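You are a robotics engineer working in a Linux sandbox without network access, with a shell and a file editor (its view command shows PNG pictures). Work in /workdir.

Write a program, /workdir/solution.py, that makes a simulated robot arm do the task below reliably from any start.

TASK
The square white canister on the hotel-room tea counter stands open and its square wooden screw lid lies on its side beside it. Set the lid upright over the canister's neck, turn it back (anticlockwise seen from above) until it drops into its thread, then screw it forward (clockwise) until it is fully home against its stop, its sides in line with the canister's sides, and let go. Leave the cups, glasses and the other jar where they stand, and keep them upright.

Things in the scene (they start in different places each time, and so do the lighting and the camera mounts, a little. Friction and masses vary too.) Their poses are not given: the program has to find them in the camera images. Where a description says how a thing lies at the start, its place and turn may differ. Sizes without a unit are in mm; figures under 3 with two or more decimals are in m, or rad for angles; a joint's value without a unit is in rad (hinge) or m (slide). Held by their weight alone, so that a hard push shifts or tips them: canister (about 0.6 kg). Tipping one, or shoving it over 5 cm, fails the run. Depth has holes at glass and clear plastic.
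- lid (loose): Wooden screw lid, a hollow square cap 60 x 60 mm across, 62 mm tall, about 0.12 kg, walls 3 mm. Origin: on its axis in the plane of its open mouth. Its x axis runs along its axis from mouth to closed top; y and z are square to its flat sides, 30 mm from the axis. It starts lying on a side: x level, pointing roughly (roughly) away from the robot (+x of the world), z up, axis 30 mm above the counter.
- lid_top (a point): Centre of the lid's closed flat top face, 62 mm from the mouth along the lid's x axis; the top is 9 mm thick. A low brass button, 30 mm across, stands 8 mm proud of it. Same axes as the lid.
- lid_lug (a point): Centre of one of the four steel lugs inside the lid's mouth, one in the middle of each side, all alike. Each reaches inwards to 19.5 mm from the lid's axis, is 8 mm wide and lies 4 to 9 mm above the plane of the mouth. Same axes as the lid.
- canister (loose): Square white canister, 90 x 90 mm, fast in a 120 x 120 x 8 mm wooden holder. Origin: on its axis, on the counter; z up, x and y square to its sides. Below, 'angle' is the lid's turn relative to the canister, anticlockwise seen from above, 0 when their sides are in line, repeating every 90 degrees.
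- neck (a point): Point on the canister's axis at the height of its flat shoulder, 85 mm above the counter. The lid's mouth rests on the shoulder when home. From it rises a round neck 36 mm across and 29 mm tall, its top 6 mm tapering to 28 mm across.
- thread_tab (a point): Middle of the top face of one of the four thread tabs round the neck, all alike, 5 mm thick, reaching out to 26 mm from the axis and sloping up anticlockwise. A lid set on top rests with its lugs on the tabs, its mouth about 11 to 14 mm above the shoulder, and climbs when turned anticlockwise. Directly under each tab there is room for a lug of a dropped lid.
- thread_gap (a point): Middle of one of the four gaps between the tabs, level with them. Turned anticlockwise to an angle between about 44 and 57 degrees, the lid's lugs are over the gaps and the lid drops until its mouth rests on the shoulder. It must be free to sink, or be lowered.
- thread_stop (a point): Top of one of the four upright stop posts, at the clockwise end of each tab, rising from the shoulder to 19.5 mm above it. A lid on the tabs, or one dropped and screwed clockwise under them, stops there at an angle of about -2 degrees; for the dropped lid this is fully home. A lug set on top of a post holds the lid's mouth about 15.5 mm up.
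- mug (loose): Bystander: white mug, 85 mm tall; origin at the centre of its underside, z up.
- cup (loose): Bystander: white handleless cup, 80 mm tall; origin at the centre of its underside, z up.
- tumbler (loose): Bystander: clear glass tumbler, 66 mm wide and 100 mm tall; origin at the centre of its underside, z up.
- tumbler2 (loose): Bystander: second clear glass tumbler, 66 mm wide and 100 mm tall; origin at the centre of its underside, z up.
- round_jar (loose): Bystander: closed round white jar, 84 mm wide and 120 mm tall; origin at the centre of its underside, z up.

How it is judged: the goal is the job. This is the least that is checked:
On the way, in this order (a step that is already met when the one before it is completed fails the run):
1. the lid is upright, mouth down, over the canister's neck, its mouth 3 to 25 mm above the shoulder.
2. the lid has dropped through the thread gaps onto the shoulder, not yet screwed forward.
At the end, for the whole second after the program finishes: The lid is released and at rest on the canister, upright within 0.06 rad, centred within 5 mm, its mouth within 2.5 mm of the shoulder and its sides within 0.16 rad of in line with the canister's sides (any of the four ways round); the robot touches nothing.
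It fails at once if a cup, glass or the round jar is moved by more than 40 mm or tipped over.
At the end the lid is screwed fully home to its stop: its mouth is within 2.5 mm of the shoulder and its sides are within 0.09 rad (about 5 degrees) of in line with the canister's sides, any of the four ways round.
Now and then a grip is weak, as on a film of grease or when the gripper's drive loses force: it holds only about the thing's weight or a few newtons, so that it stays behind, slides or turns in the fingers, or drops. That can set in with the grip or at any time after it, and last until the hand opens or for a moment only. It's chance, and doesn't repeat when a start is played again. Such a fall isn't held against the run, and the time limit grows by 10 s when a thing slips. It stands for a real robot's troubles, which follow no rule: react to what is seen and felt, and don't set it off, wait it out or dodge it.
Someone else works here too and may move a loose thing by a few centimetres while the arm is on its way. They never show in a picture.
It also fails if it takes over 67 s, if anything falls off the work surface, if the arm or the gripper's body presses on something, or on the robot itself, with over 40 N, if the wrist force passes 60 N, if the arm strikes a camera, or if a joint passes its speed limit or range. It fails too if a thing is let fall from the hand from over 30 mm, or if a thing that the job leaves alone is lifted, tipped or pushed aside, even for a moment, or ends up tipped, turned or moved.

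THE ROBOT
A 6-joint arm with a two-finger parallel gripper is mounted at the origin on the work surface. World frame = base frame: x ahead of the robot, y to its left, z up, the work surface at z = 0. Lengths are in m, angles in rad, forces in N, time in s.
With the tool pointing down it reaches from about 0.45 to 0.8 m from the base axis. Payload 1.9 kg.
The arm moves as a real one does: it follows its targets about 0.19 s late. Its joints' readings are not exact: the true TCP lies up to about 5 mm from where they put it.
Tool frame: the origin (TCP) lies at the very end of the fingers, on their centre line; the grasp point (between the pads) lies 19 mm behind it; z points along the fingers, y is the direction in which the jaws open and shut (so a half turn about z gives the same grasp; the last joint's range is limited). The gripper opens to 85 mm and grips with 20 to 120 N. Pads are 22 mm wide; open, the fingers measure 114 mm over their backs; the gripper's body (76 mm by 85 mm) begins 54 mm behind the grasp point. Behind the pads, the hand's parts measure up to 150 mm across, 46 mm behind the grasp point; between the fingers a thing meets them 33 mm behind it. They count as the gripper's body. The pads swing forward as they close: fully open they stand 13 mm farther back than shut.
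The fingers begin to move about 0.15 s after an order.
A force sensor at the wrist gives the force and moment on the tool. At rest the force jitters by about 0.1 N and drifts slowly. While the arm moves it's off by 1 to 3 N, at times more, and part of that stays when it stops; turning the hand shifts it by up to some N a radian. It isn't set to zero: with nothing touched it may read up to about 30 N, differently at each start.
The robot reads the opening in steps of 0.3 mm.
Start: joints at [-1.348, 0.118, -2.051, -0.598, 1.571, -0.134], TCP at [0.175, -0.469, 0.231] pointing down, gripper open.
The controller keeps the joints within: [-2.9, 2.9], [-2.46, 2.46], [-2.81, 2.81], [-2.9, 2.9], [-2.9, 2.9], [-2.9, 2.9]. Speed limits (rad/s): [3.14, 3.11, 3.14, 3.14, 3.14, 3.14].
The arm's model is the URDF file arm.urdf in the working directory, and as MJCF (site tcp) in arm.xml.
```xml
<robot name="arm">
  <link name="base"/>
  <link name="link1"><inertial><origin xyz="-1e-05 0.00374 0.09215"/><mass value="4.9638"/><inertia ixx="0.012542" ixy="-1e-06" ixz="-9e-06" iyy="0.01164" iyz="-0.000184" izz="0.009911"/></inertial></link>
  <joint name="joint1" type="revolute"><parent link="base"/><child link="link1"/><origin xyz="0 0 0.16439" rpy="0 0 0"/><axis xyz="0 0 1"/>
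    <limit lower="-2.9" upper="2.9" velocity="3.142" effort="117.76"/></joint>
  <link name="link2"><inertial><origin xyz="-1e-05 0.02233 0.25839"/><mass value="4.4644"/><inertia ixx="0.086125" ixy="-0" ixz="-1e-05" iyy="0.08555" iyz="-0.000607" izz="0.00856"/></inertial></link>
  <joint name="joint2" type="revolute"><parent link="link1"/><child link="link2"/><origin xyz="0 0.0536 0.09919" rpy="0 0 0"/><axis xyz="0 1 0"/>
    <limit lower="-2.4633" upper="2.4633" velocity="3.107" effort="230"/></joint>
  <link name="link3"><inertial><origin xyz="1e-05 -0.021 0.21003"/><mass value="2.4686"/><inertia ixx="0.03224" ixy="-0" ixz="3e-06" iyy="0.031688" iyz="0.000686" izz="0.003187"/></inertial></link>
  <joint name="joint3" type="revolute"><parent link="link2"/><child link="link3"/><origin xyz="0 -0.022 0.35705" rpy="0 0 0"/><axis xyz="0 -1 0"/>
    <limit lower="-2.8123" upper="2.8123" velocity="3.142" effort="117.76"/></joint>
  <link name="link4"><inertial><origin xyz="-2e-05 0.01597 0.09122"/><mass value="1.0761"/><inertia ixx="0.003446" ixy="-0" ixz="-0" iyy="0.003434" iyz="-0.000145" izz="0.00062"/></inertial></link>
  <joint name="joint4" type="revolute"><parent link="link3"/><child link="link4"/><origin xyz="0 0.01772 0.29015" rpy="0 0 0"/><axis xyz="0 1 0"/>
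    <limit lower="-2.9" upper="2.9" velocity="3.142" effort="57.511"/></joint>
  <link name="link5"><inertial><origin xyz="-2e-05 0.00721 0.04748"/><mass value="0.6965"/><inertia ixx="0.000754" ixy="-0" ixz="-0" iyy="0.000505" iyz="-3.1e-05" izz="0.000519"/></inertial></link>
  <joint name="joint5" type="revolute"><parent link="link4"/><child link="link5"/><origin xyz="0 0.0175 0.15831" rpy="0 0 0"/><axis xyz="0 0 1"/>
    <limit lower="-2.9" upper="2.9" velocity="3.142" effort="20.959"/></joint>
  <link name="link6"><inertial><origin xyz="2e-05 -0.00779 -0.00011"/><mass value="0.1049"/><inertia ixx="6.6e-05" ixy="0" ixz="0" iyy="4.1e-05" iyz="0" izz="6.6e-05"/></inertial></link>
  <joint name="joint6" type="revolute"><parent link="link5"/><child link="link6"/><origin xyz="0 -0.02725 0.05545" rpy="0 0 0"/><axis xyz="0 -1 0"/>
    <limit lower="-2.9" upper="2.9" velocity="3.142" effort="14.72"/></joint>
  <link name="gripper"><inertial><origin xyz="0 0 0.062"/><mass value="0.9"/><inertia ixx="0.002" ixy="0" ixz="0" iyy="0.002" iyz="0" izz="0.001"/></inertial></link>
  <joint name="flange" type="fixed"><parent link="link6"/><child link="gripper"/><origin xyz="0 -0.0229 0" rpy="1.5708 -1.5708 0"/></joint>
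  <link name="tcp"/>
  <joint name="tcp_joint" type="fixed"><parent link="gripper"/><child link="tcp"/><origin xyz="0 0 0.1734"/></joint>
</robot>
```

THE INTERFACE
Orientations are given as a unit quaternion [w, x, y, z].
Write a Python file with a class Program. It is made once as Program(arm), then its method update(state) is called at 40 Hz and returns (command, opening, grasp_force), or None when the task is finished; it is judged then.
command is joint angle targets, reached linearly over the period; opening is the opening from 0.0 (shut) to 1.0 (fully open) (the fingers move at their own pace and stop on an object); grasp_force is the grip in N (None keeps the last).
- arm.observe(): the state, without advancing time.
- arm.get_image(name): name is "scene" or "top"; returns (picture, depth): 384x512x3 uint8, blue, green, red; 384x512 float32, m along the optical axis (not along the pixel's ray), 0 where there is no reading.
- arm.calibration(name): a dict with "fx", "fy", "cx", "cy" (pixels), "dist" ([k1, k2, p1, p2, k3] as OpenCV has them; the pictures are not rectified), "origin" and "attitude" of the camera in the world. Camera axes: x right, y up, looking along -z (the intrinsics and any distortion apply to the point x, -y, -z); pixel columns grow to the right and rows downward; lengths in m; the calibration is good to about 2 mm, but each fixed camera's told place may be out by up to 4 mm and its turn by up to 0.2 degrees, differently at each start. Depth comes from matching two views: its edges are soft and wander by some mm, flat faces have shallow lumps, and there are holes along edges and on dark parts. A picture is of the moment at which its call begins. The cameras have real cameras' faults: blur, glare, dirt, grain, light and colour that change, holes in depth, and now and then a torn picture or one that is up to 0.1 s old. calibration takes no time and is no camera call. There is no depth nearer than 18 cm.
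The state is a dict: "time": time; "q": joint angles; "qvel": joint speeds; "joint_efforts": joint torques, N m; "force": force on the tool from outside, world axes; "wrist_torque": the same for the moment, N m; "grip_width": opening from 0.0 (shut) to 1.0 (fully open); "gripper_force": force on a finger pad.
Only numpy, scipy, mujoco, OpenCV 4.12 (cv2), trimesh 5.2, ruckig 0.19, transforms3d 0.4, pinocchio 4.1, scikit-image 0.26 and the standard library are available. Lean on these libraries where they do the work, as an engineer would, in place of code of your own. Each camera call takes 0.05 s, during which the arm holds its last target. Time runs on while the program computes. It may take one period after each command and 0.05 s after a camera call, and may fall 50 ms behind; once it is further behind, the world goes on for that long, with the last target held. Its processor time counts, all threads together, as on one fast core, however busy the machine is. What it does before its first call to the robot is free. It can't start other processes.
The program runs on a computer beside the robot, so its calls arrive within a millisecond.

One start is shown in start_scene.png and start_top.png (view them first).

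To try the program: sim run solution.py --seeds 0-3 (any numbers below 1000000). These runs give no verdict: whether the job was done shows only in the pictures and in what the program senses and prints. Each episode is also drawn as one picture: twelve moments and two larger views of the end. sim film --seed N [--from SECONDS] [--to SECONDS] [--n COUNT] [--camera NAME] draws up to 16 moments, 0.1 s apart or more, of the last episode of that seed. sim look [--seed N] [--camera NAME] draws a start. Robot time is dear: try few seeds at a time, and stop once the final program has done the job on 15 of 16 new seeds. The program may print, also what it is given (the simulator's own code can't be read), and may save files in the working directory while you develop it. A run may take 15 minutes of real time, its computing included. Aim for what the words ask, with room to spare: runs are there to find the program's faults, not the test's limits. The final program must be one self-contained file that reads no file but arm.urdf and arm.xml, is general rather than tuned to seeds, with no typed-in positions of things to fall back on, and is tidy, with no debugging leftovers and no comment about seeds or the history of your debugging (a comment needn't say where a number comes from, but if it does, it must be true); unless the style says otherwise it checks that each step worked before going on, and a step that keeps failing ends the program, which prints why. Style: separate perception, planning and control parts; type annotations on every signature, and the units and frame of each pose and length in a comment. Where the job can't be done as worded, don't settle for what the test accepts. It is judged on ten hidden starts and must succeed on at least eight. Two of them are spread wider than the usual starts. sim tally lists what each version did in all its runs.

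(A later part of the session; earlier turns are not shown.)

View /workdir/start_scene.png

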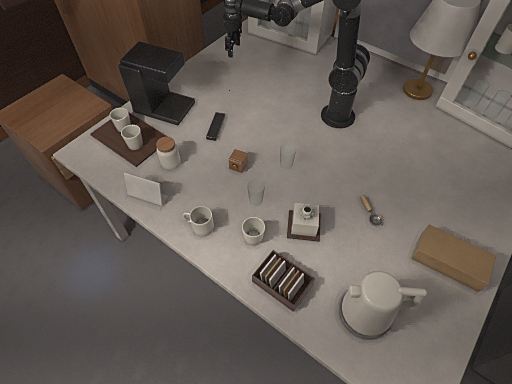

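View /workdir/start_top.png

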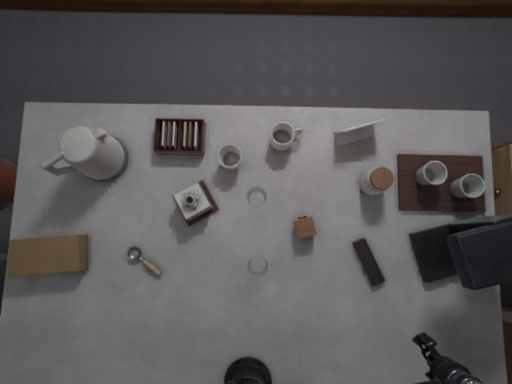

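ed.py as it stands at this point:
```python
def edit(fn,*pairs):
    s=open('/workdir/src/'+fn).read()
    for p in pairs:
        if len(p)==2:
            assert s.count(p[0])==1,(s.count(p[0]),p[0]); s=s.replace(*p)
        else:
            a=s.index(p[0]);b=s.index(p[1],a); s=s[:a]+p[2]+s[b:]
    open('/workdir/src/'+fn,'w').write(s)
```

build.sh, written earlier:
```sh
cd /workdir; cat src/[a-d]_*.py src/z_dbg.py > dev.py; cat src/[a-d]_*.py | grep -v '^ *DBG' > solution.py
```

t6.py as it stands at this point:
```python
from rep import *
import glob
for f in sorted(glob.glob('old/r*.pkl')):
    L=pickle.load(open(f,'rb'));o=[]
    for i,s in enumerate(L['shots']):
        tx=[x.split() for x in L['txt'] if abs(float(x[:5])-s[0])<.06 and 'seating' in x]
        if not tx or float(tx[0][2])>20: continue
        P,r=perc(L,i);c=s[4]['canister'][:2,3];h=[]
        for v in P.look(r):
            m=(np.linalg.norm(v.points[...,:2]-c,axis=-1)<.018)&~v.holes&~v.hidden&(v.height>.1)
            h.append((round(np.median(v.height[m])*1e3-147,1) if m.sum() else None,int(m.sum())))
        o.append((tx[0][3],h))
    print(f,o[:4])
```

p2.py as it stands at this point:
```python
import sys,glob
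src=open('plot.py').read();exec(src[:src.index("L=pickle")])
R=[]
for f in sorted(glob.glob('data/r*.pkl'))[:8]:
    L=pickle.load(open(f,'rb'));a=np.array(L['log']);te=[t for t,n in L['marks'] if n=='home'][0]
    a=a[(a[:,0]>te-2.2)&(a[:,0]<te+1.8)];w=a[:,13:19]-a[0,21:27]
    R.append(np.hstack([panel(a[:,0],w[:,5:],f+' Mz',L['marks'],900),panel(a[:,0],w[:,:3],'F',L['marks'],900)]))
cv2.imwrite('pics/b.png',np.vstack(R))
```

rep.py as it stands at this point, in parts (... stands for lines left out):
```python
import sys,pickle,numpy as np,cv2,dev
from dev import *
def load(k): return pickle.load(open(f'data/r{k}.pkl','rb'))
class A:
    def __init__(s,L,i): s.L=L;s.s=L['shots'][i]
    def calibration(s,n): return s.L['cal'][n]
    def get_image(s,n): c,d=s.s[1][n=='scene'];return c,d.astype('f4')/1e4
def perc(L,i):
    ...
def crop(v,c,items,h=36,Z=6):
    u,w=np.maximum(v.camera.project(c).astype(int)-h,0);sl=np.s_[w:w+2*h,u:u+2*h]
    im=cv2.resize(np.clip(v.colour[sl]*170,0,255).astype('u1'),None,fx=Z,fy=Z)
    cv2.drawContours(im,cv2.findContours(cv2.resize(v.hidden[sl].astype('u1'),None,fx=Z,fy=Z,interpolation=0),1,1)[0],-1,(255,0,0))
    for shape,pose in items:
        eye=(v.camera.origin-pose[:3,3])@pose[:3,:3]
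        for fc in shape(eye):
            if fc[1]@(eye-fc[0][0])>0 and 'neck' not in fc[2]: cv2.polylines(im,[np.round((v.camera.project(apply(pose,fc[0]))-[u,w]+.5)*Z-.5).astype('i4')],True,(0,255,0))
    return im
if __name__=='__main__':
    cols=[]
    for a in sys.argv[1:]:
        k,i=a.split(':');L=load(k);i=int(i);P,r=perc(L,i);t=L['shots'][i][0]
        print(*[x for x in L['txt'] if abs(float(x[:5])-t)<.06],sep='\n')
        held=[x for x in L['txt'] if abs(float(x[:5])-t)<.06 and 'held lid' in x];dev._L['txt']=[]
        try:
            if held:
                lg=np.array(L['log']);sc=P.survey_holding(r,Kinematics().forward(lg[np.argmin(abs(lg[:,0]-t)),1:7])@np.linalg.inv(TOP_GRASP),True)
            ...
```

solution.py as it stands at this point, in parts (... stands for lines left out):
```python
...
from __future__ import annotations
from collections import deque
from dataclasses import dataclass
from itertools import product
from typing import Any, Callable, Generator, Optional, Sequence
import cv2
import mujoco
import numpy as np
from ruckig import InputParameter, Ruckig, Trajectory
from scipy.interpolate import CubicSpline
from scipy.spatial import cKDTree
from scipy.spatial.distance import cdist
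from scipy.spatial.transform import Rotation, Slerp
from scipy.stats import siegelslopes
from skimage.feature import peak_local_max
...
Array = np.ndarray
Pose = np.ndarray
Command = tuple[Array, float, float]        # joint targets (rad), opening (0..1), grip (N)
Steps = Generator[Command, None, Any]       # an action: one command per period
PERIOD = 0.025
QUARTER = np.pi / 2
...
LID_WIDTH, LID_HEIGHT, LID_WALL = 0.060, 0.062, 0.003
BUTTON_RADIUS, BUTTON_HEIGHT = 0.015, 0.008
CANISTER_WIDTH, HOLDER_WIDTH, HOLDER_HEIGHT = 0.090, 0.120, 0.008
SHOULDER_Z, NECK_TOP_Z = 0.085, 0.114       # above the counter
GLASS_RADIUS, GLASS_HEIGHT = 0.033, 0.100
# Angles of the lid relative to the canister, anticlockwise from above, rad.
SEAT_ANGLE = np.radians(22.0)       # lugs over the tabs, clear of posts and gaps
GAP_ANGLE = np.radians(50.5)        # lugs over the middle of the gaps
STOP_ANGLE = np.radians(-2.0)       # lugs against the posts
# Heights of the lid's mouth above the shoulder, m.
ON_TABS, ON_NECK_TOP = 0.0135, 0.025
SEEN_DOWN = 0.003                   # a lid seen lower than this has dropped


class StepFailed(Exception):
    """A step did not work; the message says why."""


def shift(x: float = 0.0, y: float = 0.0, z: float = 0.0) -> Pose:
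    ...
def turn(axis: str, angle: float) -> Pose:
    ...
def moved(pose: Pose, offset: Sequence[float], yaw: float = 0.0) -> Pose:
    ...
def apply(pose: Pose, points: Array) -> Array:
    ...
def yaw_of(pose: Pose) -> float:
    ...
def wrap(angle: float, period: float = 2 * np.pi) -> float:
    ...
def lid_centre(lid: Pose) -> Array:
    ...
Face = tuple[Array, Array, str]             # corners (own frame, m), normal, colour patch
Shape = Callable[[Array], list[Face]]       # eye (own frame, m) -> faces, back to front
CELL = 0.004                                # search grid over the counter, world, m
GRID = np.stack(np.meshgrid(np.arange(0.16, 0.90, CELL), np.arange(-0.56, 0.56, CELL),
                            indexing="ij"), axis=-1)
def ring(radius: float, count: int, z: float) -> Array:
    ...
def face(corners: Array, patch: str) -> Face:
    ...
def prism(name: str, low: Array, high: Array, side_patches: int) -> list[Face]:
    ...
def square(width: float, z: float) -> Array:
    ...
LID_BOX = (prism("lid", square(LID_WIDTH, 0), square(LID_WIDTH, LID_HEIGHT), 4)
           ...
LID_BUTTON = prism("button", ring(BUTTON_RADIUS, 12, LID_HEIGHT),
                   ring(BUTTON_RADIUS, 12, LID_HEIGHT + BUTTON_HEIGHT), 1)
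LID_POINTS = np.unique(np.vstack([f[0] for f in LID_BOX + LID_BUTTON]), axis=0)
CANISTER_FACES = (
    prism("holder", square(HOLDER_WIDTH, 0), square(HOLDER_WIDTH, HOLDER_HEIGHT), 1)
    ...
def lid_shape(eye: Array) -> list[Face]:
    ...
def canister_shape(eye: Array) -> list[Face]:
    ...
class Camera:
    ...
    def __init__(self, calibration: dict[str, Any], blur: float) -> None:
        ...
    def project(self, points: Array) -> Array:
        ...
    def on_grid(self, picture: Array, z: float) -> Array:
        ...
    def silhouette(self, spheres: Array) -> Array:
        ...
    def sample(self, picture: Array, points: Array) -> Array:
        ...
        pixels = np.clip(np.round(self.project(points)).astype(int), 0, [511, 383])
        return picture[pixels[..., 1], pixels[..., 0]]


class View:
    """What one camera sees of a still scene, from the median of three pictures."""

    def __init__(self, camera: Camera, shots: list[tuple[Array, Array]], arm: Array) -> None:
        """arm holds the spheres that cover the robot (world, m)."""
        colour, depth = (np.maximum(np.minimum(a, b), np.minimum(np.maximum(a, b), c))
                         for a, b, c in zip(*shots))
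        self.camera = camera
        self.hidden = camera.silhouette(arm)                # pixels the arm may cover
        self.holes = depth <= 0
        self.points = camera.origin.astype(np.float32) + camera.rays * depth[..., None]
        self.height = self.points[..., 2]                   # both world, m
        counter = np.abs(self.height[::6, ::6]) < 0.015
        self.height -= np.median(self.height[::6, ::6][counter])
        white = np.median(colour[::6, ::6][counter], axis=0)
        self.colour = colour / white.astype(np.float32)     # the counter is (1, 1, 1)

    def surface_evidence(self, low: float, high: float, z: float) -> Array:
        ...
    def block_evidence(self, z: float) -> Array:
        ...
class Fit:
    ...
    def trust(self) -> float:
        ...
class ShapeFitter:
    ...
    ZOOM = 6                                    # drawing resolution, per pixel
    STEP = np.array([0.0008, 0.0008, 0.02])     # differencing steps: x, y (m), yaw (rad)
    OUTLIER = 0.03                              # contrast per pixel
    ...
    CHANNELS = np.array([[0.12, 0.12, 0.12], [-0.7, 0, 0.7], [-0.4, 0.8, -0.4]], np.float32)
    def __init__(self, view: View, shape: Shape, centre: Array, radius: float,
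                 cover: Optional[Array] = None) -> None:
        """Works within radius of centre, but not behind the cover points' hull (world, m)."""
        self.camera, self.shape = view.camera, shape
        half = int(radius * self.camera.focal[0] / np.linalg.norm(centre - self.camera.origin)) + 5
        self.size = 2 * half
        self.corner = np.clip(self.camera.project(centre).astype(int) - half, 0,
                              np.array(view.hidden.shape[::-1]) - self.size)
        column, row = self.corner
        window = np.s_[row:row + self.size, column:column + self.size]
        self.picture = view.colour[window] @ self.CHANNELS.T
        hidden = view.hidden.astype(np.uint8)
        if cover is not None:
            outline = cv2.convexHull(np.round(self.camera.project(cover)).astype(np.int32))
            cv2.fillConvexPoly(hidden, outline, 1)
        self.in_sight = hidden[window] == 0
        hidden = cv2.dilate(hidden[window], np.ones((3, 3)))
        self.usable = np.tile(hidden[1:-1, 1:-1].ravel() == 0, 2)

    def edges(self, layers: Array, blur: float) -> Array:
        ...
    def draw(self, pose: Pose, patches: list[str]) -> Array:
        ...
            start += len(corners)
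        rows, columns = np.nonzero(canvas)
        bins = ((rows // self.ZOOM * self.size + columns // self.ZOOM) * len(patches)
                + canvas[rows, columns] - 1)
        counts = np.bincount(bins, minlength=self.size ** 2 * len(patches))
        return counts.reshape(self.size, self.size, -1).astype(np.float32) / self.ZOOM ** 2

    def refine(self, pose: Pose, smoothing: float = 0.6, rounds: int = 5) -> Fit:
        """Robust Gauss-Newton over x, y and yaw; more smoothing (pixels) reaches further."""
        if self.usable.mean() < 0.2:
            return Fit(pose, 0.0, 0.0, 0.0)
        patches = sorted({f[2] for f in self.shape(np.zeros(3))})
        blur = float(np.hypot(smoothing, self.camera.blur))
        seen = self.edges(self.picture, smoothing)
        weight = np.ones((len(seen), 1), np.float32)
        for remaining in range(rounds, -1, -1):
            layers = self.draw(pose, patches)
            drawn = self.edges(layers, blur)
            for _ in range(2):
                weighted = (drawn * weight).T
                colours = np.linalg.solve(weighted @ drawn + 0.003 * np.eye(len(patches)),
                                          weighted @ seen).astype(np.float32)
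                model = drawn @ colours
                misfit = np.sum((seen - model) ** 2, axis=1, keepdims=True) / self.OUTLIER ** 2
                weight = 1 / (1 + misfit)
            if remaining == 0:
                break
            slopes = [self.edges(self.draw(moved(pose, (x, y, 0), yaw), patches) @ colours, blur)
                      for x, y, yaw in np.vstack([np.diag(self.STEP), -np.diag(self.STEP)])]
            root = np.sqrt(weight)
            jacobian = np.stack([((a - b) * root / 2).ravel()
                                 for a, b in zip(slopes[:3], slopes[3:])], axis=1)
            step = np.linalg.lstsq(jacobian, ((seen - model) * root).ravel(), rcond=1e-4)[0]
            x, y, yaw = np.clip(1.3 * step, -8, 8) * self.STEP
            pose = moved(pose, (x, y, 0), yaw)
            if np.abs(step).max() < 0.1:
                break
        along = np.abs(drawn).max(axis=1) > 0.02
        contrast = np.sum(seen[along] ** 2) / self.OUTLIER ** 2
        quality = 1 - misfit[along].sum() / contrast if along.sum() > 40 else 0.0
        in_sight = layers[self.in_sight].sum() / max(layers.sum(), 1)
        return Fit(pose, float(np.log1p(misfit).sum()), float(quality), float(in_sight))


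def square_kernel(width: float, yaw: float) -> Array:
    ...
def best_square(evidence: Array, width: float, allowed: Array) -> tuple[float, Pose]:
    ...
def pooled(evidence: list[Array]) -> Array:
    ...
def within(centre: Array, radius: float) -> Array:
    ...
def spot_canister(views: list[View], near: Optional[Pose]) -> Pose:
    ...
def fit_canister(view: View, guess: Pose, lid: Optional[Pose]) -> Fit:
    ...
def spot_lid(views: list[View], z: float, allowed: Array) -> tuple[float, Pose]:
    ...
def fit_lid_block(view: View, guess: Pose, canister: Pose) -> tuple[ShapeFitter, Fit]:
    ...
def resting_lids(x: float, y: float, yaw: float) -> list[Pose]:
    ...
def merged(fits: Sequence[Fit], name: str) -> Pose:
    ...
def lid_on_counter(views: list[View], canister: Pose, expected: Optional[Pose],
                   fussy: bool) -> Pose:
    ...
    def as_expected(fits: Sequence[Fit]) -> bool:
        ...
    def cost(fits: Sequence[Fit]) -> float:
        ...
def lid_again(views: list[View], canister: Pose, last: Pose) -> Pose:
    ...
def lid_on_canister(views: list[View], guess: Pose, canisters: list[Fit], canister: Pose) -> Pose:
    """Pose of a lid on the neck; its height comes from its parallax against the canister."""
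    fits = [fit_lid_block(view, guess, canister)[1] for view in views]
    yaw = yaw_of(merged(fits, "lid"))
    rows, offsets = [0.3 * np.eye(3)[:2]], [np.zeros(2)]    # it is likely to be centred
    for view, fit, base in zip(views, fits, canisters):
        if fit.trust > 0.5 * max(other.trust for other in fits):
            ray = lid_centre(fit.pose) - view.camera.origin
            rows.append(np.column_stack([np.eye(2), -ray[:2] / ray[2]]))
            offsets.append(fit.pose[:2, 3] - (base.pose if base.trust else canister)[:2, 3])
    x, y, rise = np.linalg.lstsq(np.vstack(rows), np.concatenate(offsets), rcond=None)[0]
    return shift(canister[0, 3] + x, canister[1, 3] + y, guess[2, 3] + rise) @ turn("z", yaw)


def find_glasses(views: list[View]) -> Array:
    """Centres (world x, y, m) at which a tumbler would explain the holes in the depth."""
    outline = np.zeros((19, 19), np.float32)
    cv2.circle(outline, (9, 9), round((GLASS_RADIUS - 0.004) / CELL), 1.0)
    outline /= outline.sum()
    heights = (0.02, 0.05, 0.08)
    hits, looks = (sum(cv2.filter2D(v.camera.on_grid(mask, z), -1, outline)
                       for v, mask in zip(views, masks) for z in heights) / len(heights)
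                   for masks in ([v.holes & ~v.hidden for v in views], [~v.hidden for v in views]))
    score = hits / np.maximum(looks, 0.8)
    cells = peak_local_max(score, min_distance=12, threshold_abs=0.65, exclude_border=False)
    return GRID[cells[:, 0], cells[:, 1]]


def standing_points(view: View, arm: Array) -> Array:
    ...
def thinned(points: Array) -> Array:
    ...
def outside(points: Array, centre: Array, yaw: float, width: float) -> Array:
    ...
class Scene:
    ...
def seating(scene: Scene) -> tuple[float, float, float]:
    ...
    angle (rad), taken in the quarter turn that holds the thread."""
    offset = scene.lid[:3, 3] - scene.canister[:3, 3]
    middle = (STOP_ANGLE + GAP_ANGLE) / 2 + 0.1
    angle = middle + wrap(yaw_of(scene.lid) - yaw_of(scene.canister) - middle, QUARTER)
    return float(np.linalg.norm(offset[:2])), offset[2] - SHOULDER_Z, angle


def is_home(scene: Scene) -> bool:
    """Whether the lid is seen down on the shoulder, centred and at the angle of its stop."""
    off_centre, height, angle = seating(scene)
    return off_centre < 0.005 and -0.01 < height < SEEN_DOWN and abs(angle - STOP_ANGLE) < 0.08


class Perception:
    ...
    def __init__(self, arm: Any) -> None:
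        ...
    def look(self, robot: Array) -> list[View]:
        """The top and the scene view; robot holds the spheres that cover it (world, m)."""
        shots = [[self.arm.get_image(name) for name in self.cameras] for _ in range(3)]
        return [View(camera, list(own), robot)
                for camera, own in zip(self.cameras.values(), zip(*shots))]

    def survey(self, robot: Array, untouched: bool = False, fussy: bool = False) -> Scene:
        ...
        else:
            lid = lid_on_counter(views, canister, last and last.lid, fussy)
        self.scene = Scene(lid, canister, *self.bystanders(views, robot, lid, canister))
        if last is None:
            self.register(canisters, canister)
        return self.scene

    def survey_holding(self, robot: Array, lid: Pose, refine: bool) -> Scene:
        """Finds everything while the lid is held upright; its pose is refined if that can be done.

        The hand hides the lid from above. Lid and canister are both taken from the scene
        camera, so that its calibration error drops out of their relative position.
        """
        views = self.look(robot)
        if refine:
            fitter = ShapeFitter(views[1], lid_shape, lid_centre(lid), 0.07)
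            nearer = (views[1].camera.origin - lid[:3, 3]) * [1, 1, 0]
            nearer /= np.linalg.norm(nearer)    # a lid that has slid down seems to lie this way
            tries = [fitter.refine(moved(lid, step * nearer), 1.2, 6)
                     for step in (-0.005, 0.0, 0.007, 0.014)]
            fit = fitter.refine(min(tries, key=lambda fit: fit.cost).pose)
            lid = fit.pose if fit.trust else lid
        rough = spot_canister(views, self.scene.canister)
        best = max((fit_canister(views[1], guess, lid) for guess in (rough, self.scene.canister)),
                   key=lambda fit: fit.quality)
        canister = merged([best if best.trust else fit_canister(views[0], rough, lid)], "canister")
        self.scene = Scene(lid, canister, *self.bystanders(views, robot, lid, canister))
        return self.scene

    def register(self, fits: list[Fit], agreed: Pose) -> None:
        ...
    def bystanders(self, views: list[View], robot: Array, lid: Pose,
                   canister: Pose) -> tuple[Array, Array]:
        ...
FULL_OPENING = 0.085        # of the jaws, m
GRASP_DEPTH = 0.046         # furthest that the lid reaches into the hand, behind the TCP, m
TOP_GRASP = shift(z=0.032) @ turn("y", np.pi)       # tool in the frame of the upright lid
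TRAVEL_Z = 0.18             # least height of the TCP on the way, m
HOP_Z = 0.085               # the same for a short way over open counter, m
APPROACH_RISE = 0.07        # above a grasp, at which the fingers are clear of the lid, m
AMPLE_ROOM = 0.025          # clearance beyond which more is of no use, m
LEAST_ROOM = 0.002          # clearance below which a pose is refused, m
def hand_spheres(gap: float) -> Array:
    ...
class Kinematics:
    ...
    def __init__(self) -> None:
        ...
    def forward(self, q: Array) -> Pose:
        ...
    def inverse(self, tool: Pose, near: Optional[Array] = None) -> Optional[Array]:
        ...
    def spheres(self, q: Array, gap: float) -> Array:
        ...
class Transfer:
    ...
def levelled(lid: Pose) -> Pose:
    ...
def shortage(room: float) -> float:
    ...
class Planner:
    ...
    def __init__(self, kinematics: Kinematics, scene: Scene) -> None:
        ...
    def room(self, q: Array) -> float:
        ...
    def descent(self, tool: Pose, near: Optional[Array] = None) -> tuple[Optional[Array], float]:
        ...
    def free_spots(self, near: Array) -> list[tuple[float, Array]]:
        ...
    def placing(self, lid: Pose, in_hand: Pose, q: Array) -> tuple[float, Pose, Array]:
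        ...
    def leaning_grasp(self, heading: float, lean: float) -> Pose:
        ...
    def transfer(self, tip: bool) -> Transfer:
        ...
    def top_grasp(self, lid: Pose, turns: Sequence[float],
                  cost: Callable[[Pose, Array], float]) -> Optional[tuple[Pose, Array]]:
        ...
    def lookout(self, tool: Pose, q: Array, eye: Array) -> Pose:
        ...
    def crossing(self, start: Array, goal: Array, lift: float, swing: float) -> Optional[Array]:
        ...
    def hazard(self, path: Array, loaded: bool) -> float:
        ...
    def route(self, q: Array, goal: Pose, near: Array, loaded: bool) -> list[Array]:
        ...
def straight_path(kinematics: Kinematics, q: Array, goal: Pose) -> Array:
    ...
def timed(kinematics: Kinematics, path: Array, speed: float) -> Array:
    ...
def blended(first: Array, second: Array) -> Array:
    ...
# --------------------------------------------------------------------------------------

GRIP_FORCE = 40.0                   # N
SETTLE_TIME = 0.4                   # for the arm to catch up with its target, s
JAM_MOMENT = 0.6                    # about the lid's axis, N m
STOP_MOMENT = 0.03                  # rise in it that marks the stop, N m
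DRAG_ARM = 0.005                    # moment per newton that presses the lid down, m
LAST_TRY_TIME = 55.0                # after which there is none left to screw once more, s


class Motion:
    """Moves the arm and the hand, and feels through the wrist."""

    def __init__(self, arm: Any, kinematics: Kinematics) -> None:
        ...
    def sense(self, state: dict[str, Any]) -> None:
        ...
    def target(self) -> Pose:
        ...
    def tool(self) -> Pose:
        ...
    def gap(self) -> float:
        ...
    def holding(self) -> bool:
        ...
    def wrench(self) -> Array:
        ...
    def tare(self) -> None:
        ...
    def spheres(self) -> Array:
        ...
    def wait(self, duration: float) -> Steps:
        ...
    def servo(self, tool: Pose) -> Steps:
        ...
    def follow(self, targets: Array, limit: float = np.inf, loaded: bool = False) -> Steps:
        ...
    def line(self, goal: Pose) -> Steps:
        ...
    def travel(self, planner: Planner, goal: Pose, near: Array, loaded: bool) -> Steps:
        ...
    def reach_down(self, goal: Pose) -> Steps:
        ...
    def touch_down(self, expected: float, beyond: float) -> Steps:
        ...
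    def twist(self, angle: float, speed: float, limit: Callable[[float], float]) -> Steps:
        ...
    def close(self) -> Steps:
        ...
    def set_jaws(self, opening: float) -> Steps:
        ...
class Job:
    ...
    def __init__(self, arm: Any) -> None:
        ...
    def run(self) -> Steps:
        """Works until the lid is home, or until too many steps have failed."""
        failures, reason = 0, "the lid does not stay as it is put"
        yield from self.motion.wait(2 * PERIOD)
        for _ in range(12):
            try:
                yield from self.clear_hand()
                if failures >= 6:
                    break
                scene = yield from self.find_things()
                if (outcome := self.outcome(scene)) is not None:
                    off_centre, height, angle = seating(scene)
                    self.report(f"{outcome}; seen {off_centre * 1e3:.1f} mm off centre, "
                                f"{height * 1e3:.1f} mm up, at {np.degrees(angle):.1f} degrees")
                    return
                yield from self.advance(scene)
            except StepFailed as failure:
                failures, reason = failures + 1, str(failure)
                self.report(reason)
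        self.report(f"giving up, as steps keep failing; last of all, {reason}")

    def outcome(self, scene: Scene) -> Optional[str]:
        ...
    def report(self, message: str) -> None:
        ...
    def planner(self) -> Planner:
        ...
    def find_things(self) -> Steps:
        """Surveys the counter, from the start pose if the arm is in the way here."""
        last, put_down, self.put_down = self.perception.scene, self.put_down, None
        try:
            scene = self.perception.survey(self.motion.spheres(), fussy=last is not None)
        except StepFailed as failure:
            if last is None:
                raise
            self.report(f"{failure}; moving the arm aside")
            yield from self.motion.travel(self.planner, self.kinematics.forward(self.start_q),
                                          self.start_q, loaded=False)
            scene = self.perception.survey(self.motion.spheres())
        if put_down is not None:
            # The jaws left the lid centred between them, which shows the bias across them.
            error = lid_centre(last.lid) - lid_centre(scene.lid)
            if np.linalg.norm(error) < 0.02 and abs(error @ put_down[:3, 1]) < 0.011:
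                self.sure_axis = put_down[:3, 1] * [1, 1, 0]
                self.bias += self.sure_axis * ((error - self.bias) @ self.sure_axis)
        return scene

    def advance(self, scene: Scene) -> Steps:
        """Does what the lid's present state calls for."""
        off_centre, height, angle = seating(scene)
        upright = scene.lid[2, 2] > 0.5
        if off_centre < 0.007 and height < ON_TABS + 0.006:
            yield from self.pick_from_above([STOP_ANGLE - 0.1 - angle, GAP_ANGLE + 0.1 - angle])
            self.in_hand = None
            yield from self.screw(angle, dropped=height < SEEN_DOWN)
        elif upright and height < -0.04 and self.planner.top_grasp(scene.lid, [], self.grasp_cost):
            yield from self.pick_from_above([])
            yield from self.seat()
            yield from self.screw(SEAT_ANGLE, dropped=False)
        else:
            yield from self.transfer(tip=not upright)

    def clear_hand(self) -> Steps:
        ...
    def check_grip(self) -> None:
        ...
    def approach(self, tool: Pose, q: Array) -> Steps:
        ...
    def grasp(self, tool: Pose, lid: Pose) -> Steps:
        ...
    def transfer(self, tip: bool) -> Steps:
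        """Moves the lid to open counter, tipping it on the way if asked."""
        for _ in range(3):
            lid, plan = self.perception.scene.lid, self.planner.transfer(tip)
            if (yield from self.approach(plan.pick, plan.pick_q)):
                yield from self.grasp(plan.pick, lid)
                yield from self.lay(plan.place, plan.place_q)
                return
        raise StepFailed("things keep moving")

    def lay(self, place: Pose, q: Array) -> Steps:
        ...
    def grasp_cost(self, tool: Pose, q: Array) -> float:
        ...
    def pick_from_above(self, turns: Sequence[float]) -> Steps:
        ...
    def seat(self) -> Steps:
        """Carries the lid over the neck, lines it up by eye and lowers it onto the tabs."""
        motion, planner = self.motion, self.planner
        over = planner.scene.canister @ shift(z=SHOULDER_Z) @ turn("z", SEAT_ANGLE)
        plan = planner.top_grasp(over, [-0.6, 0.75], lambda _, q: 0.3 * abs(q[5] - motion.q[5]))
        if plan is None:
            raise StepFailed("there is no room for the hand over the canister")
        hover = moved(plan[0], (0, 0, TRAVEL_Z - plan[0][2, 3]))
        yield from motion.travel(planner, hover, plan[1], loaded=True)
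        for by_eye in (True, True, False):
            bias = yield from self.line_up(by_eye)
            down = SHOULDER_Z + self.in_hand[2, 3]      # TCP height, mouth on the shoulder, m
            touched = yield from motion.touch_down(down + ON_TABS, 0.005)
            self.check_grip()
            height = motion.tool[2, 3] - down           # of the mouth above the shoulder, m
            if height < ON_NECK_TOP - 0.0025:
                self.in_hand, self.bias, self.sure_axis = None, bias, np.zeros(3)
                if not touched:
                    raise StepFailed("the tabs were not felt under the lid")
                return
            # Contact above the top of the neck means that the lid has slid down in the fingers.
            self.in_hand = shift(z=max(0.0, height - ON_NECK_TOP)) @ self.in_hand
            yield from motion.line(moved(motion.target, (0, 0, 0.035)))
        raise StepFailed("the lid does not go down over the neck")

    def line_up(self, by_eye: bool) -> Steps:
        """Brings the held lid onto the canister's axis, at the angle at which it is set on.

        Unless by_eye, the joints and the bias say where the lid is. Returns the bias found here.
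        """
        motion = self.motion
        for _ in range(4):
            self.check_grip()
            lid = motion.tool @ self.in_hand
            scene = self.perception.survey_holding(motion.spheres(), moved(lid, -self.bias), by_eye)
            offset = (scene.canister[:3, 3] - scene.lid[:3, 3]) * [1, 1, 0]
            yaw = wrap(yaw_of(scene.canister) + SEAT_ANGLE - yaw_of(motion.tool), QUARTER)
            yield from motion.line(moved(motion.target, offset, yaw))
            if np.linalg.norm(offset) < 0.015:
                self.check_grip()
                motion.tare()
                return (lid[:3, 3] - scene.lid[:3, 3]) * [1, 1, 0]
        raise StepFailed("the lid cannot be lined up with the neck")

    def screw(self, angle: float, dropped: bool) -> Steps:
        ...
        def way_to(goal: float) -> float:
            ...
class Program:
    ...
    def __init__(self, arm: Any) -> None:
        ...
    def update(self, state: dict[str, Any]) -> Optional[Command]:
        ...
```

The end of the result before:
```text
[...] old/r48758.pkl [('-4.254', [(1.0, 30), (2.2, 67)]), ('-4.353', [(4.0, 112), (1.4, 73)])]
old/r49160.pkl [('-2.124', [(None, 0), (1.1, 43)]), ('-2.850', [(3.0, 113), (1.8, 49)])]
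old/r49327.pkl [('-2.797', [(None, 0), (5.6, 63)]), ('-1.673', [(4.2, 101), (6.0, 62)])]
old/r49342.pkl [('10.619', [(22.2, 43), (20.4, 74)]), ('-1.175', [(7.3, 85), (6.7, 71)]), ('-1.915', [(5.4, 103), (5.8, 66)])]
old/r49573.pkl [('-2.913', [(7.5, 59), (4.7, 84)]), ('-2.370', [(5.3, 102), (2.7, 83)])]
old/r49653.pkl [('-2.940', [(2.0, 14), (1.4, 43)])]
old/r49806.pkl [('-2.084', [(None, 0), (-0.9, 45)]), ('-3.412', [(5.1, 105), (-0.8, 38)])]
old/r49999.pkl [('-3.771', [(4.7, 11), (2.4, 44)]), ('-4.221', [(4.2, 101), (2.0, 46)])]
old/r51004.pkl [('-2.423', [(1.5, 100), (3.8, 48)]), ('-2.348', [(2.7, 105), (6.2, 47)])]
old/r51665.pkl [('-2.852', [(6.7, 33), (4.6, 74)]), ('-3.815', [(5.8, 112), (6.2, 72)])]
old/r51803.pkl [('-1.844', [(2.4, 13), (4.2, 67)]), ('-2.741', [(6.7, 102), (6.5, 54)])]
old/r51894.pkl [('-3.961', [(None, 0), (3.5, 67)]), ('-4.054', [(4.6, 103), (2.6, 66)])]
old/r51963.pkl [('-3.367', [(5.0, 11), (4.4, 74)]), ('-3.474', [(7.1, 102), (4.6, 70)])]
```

```bash
cd /workdir; set -e; python3 - <<'E'
from ed import edit
edit('a_head.py',("SEEN_DOWN = 0.003","SEEN_DOWN = 0.004"))
edit('b_perc.py',
('''shots: list[tuple[Array, Array]], arm: Array) -> None:
        """arm holds the spheres that cover the robot (world, m)."""''','''shots: list[tuple[Array, Array]], arm: Array,
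                 clutter: Array) -> None:
        """arm holds spheres that cover the robot, clutter points on other things (world, m)."""'''),
('''        self.holes = depth <= 0
''','''        # Edges of other things, in front of a shape or behind it, would mislead its fit.
        self.busy = camera.silhouette(np.column_stack([clutter, np.full(len(clutter), 0.006)]))
        self.holes = depth <= 0
'''),
("hidden = view.hidden.astype(np.uint8)\n        if cover","hidden = (view.hidden | view.busy).astype(np.uint8)\n        if cover"),
('''        return [View(camera, list(own), robot)
''','''        clutter = self.scene.clutter if self.scene else np.zeros((0, 3))
        return [View(camera, list(own), robot, clutter)
'''),
('''    """Pose of a lid on the neck; its height comes from its parallax against the canister."""
''','''    """Pose of a lid on the neck; depth and its parallax against the canister give its height."""
    near_axis = np.linalg.norm((guess - canister)[:2, 3]) < 0.015
    centre = (canister if near_axis else guess)[:2, 3]
    tops = np.concatenate([v.height[(np.linalg.norm(v.points[..., :2] - centre, axis=-1) < 0.018)
                                    & (v.height > NECK_TOP_Z) & ~v.holes & ~v.hidden]
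                           for v in views])
    if len(tops) < 12:
        raise StepFailed("the top of the lid is hidden")
    # The depth's soft edges blur the button into the top around it.
    mouth = np.median(tops) - LID_HEIGHT - BUTTON_HEIGHT / 2        # world z, m
    guess = shift(*centre, mouth) @ turn("z", yaw_of(guess))
'''),
("    rows, offsets = [0.3 * np.eye(3)[:2]], [np.zeros(2)]    # it is likely to be centred\n",
 "    rows, offsets = [np.diag([0.3, 0.3, 0.3])], [np.zeros(3)]       # likely centred, and that high\n"),
('''    return shift(canister[0, 3] + x,''','''    if abs(rise) > 0.006:
        raise StepFailed("colour and depth disagree about the lid")
    return shift(canister[0, 3] + x,'''),
("guess[2, 3] + rise)","mouth + rise)"),
("[np.diag([0.3, 0.3, 0.3])], [np.zeros(3)]       #","[0.3 * np.eye(3)], [np.zeros(3)]                #"),
('''def is_home(''','''def is_on_thread(scene: Scene) -> bool:
    """Whether the lid is seen round the neck, on the tabs or below them."""
    off_centre, height, _ = seating(scene)
    return off_centre < 0.007 and height < ON_TABS + 0.006


def is_home('''),
("off_centre < 0.005 and -0.01","off_centre < 0.006 and -0.01"),
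)
edit('d_ctrl.py',
('''fussy=last is not None)
''','''fussy=last is not None)
            if self.felt_stop and not is_home(scene):
                raise StepFailed("the lid does not look as it felt")
'''),
('''        off_centre, height, angle = seating(scene)
        upright''','''        _, height, angle = seating(scene)
        upright'''),
("if off_centre < 0.007 and height < ON_TABS + 0.006:","if is_on_thread(scene):"),
('''                yield from self.lay(plan.place, plan.place_q)
''','''                if lid[2, 3] > SHOULDER_Z - 0.01:
                    yield from self.lift_off_canister()
                yield from self.lay(plan.place, plan.place_q)
'''),
("    def lay(",'''    def lift_off_canister(self) -> Steps:
        """Raises the lid a little, and sets it back if it weighs as if the canister came too."""
        motion, start = self.motion, self.motion.target
        yield from motion.line(moved(start, (0, 0, 0.008)))
        if motion.wrench[2] < -4.0:
            yield from motion.line(start)
            self.in_hand = None
            raise StepFailed("the lid is caught on the canister")

    def lay('''),
)
E
sh build.sh; awk 'length>100{print FILENAME":"FNR}' solution.py
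cat > t7.py <<'E'
from rep import *
import glob
np.set_printoptions(precision=1)
for f in sorted(glob.glob('old/r*.pkl')+glob.glob('data/r*.pkl')):
    L=pickle.load(open(f,'rb'));o=[];bad=0
    for i,s in enumerate(L['shots']):
        tx=[x for x in L['txt'] if abs(float(x[:5])-s[0])<.06];P,r=perc(L,i);dev.DBG=lambda *a,**k:None
        nxt=L['shots'][i+1][4] if i+1<len(L['shots']) else None
        try:
            if any('held lid' in x for x in tx):
                lg=np.array(L['log']);g=Kinematics().forward(lg[np.argmin(abs(lg[:,0]-s[0])),1:7])@np.linalg.inv(TOP_GRASP)
                sc=P.survey_holding(r,g,True);o.append('held%s d=%.1f'%('(blind)'*(sc.lid is g),1e3*np.linalg.norm((sc.lid-sc.canister-nxt['lid']+nxt['canister'])[:2,3])));continue
            sc=P.survey(r,untouched=r[:20,2].min()<.15,fussy=i>0)
            if sc.lid[2,3]>.075:o.append(np.array(seating(sc))*[1e3,1e3,57.3])
            elif nxt and np.linalg.norm(lid_centre(sc.lid)-lid_centre(nxt['lid']))>.004 and r[:20,2].min()>.15: o.append('DIFF%d'%i)
        except StepFailed as e: o.append((i,str(e)))
    print(f[-9:-4],*o)
E
python3 t7.py; sim run dev.py --seeds 2004
```

```text
45832 held d=0.1 [ 1.  -1.8 -2.6] [ 0.2 -0.6 -2.2]
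46155 held d=0.1 [ 1.2 -2.6 -1.2] [ 0.3 -4.3 -2. ]
46322 held d=0.5 [ 0.6 -3.4 -0.2] [ 1.4 -1.6 -1.2]
46846 held d=0.4 [ 1.3 -0.6 -1.7] [ 0.3 -2.4 -1.6]
47152 held d=0.2 [ 1.  -1.8 -1.6] [ 0.2 -3.9 -2. ]
47932 held d=0.0 [ 2.4 -1.  -2.4] [ 1.7 -2.9 -1.7]
48758 held d=0.4 [ 0.9 -2.5 -2.2] [ 0.2 -3.3 -1.9]
49160 held d=0.5 [ 1.  -2.5 -1.8] [ 0.4 -2.2 -1.7]
49327 (3, 'the lid is partly hidden') held d=0.1 [ 2.   0.2 -3.3] [ 1.4 -1.6 -1.4]
49342 held d=0.1 held d=0.1 [ 2.9 14.7 22.7] [ 1.4 13.7 23. ] [ 2.3  1.3 -3.1] [ 1.4 -1.1 -2.2]
49573 held d=0.0 [ 1.7  0.2 -1.9] [ 1.2 -1.8 -1.3]
49653 (2, 'the lid is partly hidden') held d=0.1 [ 0.5 -2.6 -1.5]
49806 held d=0.1 [ 1.4 -4.1 -0.9] [ 0.6 -2.6 -1.9]
49999 held d=0.2 [ 1.5 -1.8 -2.1] [ 0.7 -3.2 -1.4]
51004 held(blind) d=3.9 [ 1.  -1.9 -2.8] [ 0.8 -1.6 -2.6]
51665 held d=0.2 [ 1.8 -0.1 -2.8] [ 0.2 -2.4 -2.3]
51803 held d=0.1 [ 1.9  0.5 -1.9] [ 0.8 -1.2 -2. ]
51894 held d=0.2 [ 1.5 -1.2 -1.8] [ 0.2 -3.1 -1.4]
51963 held d=0.1 held d=8.8 [ 1.7 -0.7 -1.6] [ 0.4 -2.  -1.7]
seed 2004: ran (43.58 s, 5.15 s of it while the program computed)
  peaks (forces smoothed over 0.04 s; joint_speed as a share of its limit): {'wrist_N': 7.85, 'joint_speed': 0.51}; upsets: ['lid was moved 35 mm at 3.3 s']
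  printed:
      0.1 transfer 0.796 lean 30.000 60.000 room 0.041 0.041 [0.586 0.277] [0.582 0.254]
      4.7 approach 0.094 [ 1.986 34.177  0.   ] 0.041 0.041
      4.7 transfer 2.095 lean 20.000 70.000 room 0.040 0.025 [0.589 0.311] [0.583 0.212]
      6.7 approach 0.092 [-1.07   0.018  0.   ] 0.040 0.040
     14.3 laid True 5.863
     16.0 put error [-1.536 -0.65  -0.   ]
     19.4 approach 0.102 [ 1.994 -0.51   0.   ] 0.053 0.053
     25.1 line up [ -0.881 -15.211  -0.   ] -0.117 resid [  1.061 -14.165   0.   ] yaw err -16.960
     26.5 line up [-1.155 14.705 -0.   ] 0.224 resid [-0.  0.  0.] yaw err 0.000
     30.9 seated True 13.697 [-0.894  0.843  5.295  0.196  0.204  0.007]
     34.1 drop 50.500 13.526 [-2.077  1.677  6.906  0.356  0.252  0.038]
    34.1 s: the lid has sunk 13.5 mm
     36.4 stop True 0.509 [-0.032  0.018] [-0.851  2.151  7.86   0.728  0.088  0.067]
     38.9 seating 0.288 -1.421 -1.288
     38.9 seating 0.288 -1.421 -1.288
     38.9 seating 0.288 -1.421 -1.288
    38.9 s: the lid is home against its stop; seen 0.3 mm off centre, -1.4 mm up, at -1.3 degrees
    DONE at 38.9417
     41.5 seating 1.654 -0.822 -3.323
    CHECK canister moved [-1.17  -1.858] -1.7 glasses [4.    5.657]
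    log 49528
seed 2004 drawn, picture: /workdir/pics/film_68_2004.png
1 run
```

```bash
cd /workdir; cp old/r51004.pkl data/; sed -i 's/cv2.resize(v.hidden\[sl\]/cv2.resize((v.hidden|v.busy)[sl]/' rep.py; python3 rep.py 49528:5 49528:6 49528:7 51004:5 | grep  'held\|lid \['; python3 - <<'E'
import pickle,glob,dev
for f in sorted(glob.glob('old/r*.pkl')): print([x[6:] for x in pickle.load(open(f,'rb'))['txt'] if 'held' in x])
E
```

View /workdir/pics/a.png

```text
 25.1 held lid 0.458 0.435
     0.0 held lid 0.481 0.458
 26.5 held lid 0.431 0.329
     0.0 held lid 0.400 0.348
 38.9 lid [(0.75, 0.51, [436.4, -258.5, 83.7], 11.1), (0.58, 0.84, [436.3, -257.8, 83.7], 11.1)]
     0.0 lid [(0.75, 0.51, [436.5, -258.5, 83.6], 11.2), (0.59, 0.84, [436.5, -257.7, 83.6], 10.9)]
 24.8 held lid 0.496 0.566
     0.0 held lid 0.508 0.171
['held lid 0.717 0.568']
['held lid 0.516 0.610']
['held lid 0.775 0.369']
['held lid 0.581 0.704']
['held lid 0.782 0.574']
['held lid [(0.64, 0.55, [547.2, 202.8, 148.3], 72.3)]']
['held lid 0.592 0.690']
['held lid [(0.76, 0.58, [400.1, -134.3, 147.5], -16.1)]']
['held lid 0.779 0.607']
['held lid 0.685 0.650', 'held lid 0.719 0.619']
['held lid 0.809 0.575']
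['held lid 0.599 0.567']
['held lid [(0.64, 0.45, [554.6, -80.0, 148.5], -37.7)]']
['held lid [(0.8, 0.64, [507.0, -245.7, 148.0], 0.1)]']
['held lid 0.496 0.566']
['held lid 0.605 0.611']
['held lid 0.733 0.501']
['held lid [(0.71, 0.66, [557.3, 233.4, 148.0], 100.3)]']
['held lid 0.686 0.690', 'held lid 0.729 0.707']
```

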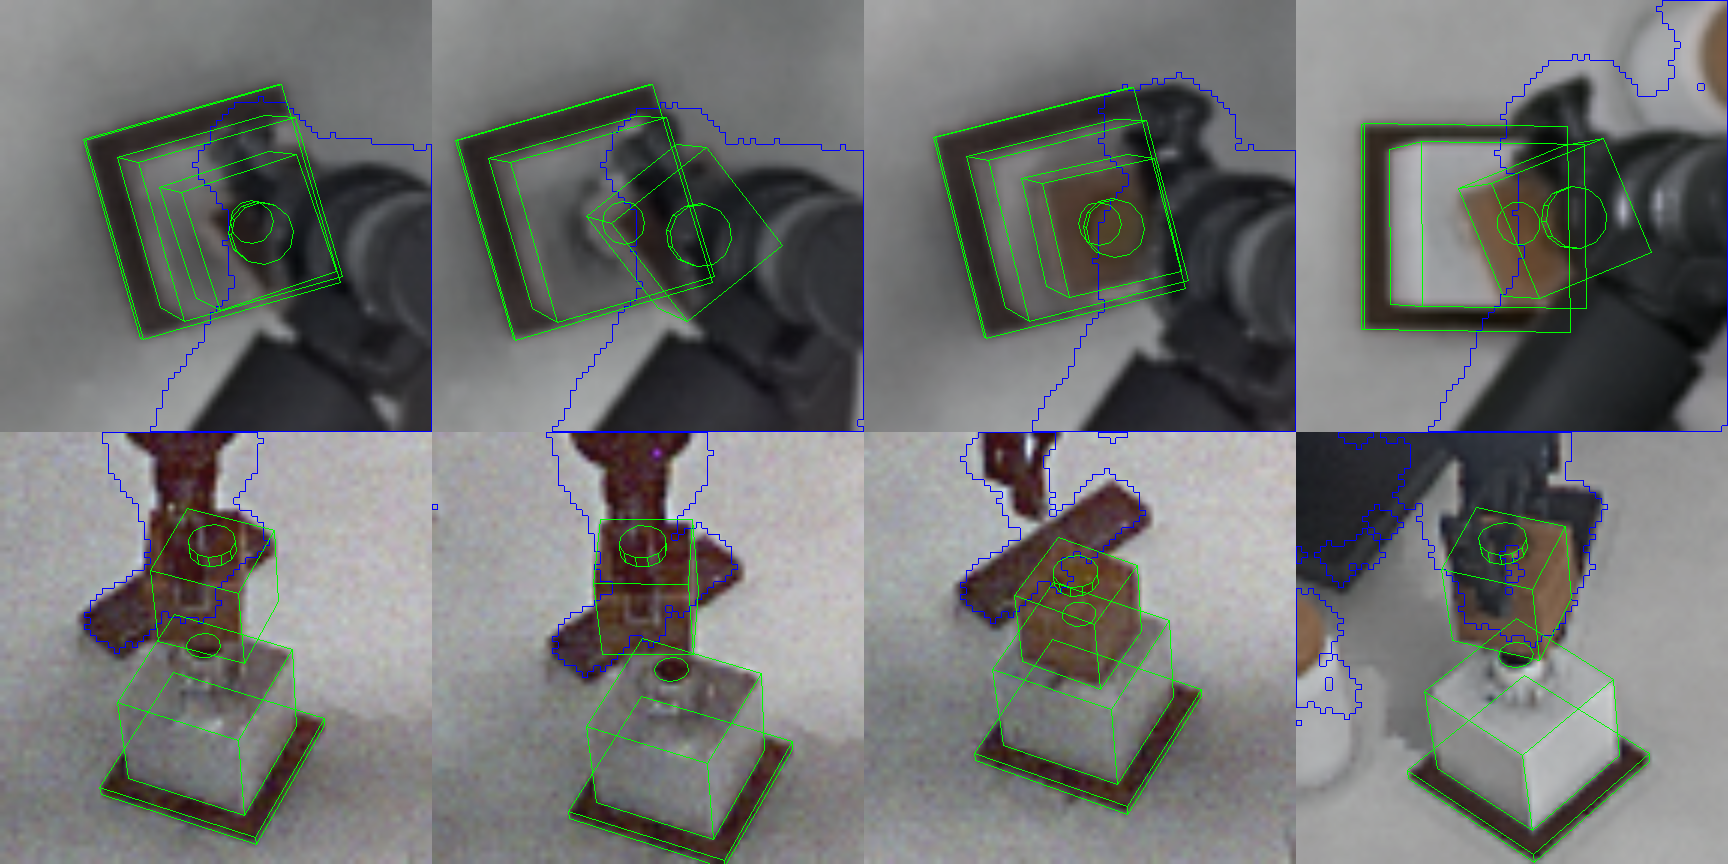

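```bash
cd /workdir; set -e; python3 - <<'E'
from ed import edit
edit('b_perc.py',
('''    def refine(self, pose: Pose, smoothing: float = 0.6, rounds: int = 5) -> Fit:
''','''    def refine(self, pose: Pose, smoothing: float = 0.6, rounds: int = 5,
               free_yaw: bool = True) -> Fit:
'''),
('''            step = np.linalg.lstsq(jacobian,''','''            jacobian[:, 2] *= free_yaw
            step = np.linalg.lstsq(jacobian,'''),
("lid: Pose, refine: bool) -> Scene:","lid: Pose) -> Scene:"),
("        if refine:\n","        rough = spot_canister(views, self.scene.canister)","        lid = lid_in_hand(views[1], lid)\n"),
("def find_glasses(",'''def lid_in_hand(view: View, expected: Pose) -> Pose:
    """Pose of the held lid at its expected height and yaw; as expected if no fit is credible."""
    fitter = ShapeFitter(view, lid_shape, lid_centre(expected), 0.07)
    nearer = (view.camera.origin - expected[:3, 3]) * [1, 1, 0]
    nearer /= np.linalg.norm(nearer)            # a lid that has slid down seems to lie this way
    tries = [fitter.refine(moved(expected, step * nearer), 1.2, 6, free_yaw=False)
             for step in (-0.005, 0.0, 0.007, 0.014)]
    fit = fitter.refine(min(tries, key=lambda fit: fit.cost).pose, free_yaw=False)
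    offset = (fit.pose - expected)[:3, 3]       # world, m
    credible = offset @ nearer > -0.008 and np.linalg.norm(np.cross(offset, nearer)) < 0.008
    DBG('held lid', fit.quality, fit.in_sight, offset * 1e3)
    return fit.pose if fit.trust and credible else expected


def find_glasses('''),
)
edit('d_ctrl.py',
('''        for by_eye in (True, True, False):
            bias = yield from self.line_up(by_eye)
''','''        bias = yield from self.line_up()
        for _ in range(4):
'''),
("            # Contact above the top","        raise StepFailed(\"the lid does not go down",'''            if height > ON_NECK_TOP + 0.005:            # the lid has slid down in the fingers
                self.in_hand = shift(z=height - ON_NECK_TOP) @ self.in_hand
                yield from motion.line(moved(motion.target, (0, 0, 0.035)))
                bias = yield from self.line_up()
            else:                                       # it stands on the neck's rim by one side
                towards_neck = motion.carrying_side()
                DBG('inject', 'nudge', towards_neck)
                yield from motion.line(moved(motion.target, (0, 0, 0.007)))
                yield from motion.line(moved(motion.target, 0.006 * towards_neck))
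                motion.tare()
'''),
("def line_up(self, by_eye: bool)","def line_up(self)"),
("Unless by_eye, the joints and the bias say where the lid is. Returns the bias found here.","Returns the bias from the cameras' world to the arm's (m) that was found here."),
("-self.bias), by_eye)","-self.bias))"),
("    def tare(",'''    def carrying_side(self) -> Array:
        """Level unit vector (world) from the upright lid's axis to where it rests on something."""
        force, moment = self.wrench[:3], self.wrench[3:]
        about_mouth = moment + np.cross([0, 0, SENSOR_TO_MOUTH], force)
        side = np.cross([0, 0, 1], about_mouth)
        return side / np.linalg.norm(side)

    def tare('''),
("LAST_TRY_TIME =","SENSOR_TO_MOUTH = 0.205             # from the wrist down to the mouth of the upright lid, m\nLAST_TRY_TIME ="),
)
E
sh build.sh; awk 'length>100{print FILENAME":"FNR}' solution.py; sed -i 's/(r,g,True)/(r,g)/' t7.py; sed -i 's/TOP_GRASP),True)/TOP_GRASP))/' rep.py; python3 t7.py | cut -c1-90
cat > inj/miss.py <<'E'
_l = Job.line_up
def l(s):
    b=yield from _l(s)
    yield from s.motion.line(moved(s.motion.target,(.006,-.008,0))); s.motion.tare()
    return b
Job.line_up = l
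E
cat dev.py inj/miss.py > dev_miss.py; cat dev.py inj/low.py > dev_low.py; sim run dev_miss.py --seeds 2004,31 | grep -v 'approach\|transfer\|seating\|drawn'; sim run dev_low.py --seeds 32 | grep -v 'approach\|transfer\|seating\|drawn'
```

```text
49528 held d=17.3 held d=19.3 [ 0.3 -1.5 -1.4] [ 1.7 -0.8 -3.4]
51004 held(blind) d=3.9 [ 1.  -1.9 -2.8] [ 0.8 -1.6 -2.6]
45832 held d=0.4 [ 1.  -1.8 -2.6] [ 0.2 -0.6 -2.2]
46155 held d=0.5 [ 1.2 -2.6 -1.2] [ 0.3 -4.3 -2. ]
46322 held d=0.4 [ 0.6 -3.4 -0.2] [ 1.4 -1.6 -1.2]
46846 held d=0.4 [ 1.3 -0.6 -1.7] [ 0.3 -2.4 -1.6]
47152 held d=0.4 [ 1.  -1.8 -1.6] [ 0.2 -3.9 -2. ]
47932 held d=0.2 [ 2.4 -1.  -2.4] [ 1.7 -2.9 -1.7]
48758 held d=0.3 [ 0.9 -2.5 -2.2] [ 0.2 -3.3 -1.9]
49160 held d=0.5 [ 1.  -2.5 -1.8] [ 0.4 -2.2 -1.7]
49327 (3, 'the lid is partly hidden') held d=0.1 [ 2.   0.2 -3.3] [ 1.4 -1.6 -1.4]
49342 held d=0.1 held d=0.2 [ 2.9 14.7 22.7] [ 1.4 13.7 23. ] [ 2.3  1.3 -3.1] [ 1.4 -1.1 
49573 held d=0.1 [ 1.7  0.2 -1.9] [ 1.2 -1.8 -1.3]
49653 (2, 'the lid is partly hidden') held d=0.2 [ 0.5 -2.6 -1.5]
49806 held d=0.4 [ 1.4 -4.1 -0.9] [ 0.6 -2.6 -1.9]
49999 held d=0.2 [ 1.5 -1.8 -2.1] [ 0.7 -3.2 -1.4]
51004 held(blind) d=3.9 [ 1.  -1.9 -2.8] [ 0.8 -1.6 -2.6]
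51665 held d=0.1 [ 1.8 -0.1 -2.8] [ 0.2 -2.4 -2.3]
51803 held d=0.5 [ 1.9  0.5 -1.9] [ 0.8 -1.2 -2. ]
51894 held d=0.2 [ 1.5 -1.2 -1.8] [ 0.2 -3.1 -1.4]
51963 held d=0.2 held d=8.6 [ 1.7 -0.7 -1.6] [ 0.4 -2.  -1.7]
seed 2004: ran (45.06 s, 4.81 s of it while the program computed)
  peaks (forces smoothed over 0.04 s; joint_speed as a share of its limit): {'wrist_N': 13.29, 'joint_speed': 0.51}; upsets: ['lid was moved 35 mm at 3.2 s']
  printed:
     14.2 laid True 6.088
     16.0 put error [-1.165 -0.636 -0.   ]
     25.0 line up [-4.853  3.187 -0.   ] 0.206 resid [-2.829  4.538  0.   ] yaw err 0.000
     28.8 seated True 24.447 [-0.395  0.638 14.791  0.366  0.263 -0.001]
     28.8 inject nudge [-0.613  0.79   0.   ]
     32.3 seated True 13.690 [-1.294  0.624  5.848  0.192  0.212  0.001]
     35.5 drop 50.500 13.520 [-2.267  1.269  6.204  0.221  0.287  0.026]
    35.5 s: the lid has sunk 13.5 mm
     38.0 stop True -0.590 [-0.037  0.012] [ 2.528  0.983  8.247  0.459 -0.673  0.061]
    40.4 s: the lid is home against its stop; seen 1.3 mm off centre, -1.9 mm up, at -3.3 degrees
    DONE at 40.375
    CHECK canister moved [-1.406 -1.226] -1.7 glasses [4.    5.657]
    log 49528
seed 31: ran (44.99 s, 5.02 s of it while the program computed)
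  peaks (forces smoothed over 0.04 s; joint_speed as a share of its limit): {'wrist_N': 9.72, 'joint_speed': 0.51}; upsets: ['lid was moved 18 mm at 3.2 s']
  printed:
     14.2 laid True 4.102
     16.1 put error [-1.89   0.889  0.   ]
     25.0 line up [-2.656  1.24  -0.   ] 0.284 resid [-1.689  2.892  0.   ] yaw err 0.000
     28.8 seated True 25.491 [-1.619  1.518 10.905  0.528  0.422  0.013]
     28.8 inject nudge [-0.384  0.923  0.   ]
     32.2 seated True 14.124 [-1.827  1.84   5.175  0.429  0.417  0.002]
     35.4 drop 50.500 13.518 [-2.27   1.368  6.363  0.328  0.227  0.036]
    35.4 s: the lid has sunk 13.5 mm
     37.9 stop True -0.523 [-0.107  0.071] [-1.937  0.753  8.718  0.403  0.311  0.059]
    40.2 s: the lid is home against its stop; seen 1.4 mm off centre, -1.2 mm up, at -1.1 degrees
    DONE at 40.2333
    CHECK canister moved [ 1.337 -3.468] -1.7 glasses [5.657 5.657]
    log 49194
2 run
seed 32: ran (49.63 s, 5.53 s of it while the program computed)
  peaks (forces smoothed over 0.04 s; joint_speed as a share of its limit): {'wrist_N': 14.43, 'joint_speed': 0.51}
  printed:
    8.6 s: the lid has slipped out of the hand
     21.7 laid True -1.655
     23.6 put error [  3.753 -12.929   0.   ]
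     32.5 line up [ 3.061 -0.872 -0.   ] -0.222 resid [ 1.727 -0.184  0.   ] yaw err 0.000
     36.5 seated True 14.316 [-1.336  0.45   6.699  0.176  0.268  0.015]
     39.7 drop 50.500 13.499 [-0.113  0.124  5.124  0.194  0.137  0.018]
    39.7 s: the lid has sunk 13.5 mm
     42.2 stop True -0.729 [-0.025  0.037] [ 0.117  2.184  6.044  0.463 -0.225  0.066]
    44.6 s: the lid is home against its stop; seen 2.6 mm off centre, 0.1 mm up, at -2.5 degrees
    DONE at 44.5667
    CHECK canister moved [-1.752 -0.472] -2.2 glasses [4. 0.]
    log 48912
1 run
```

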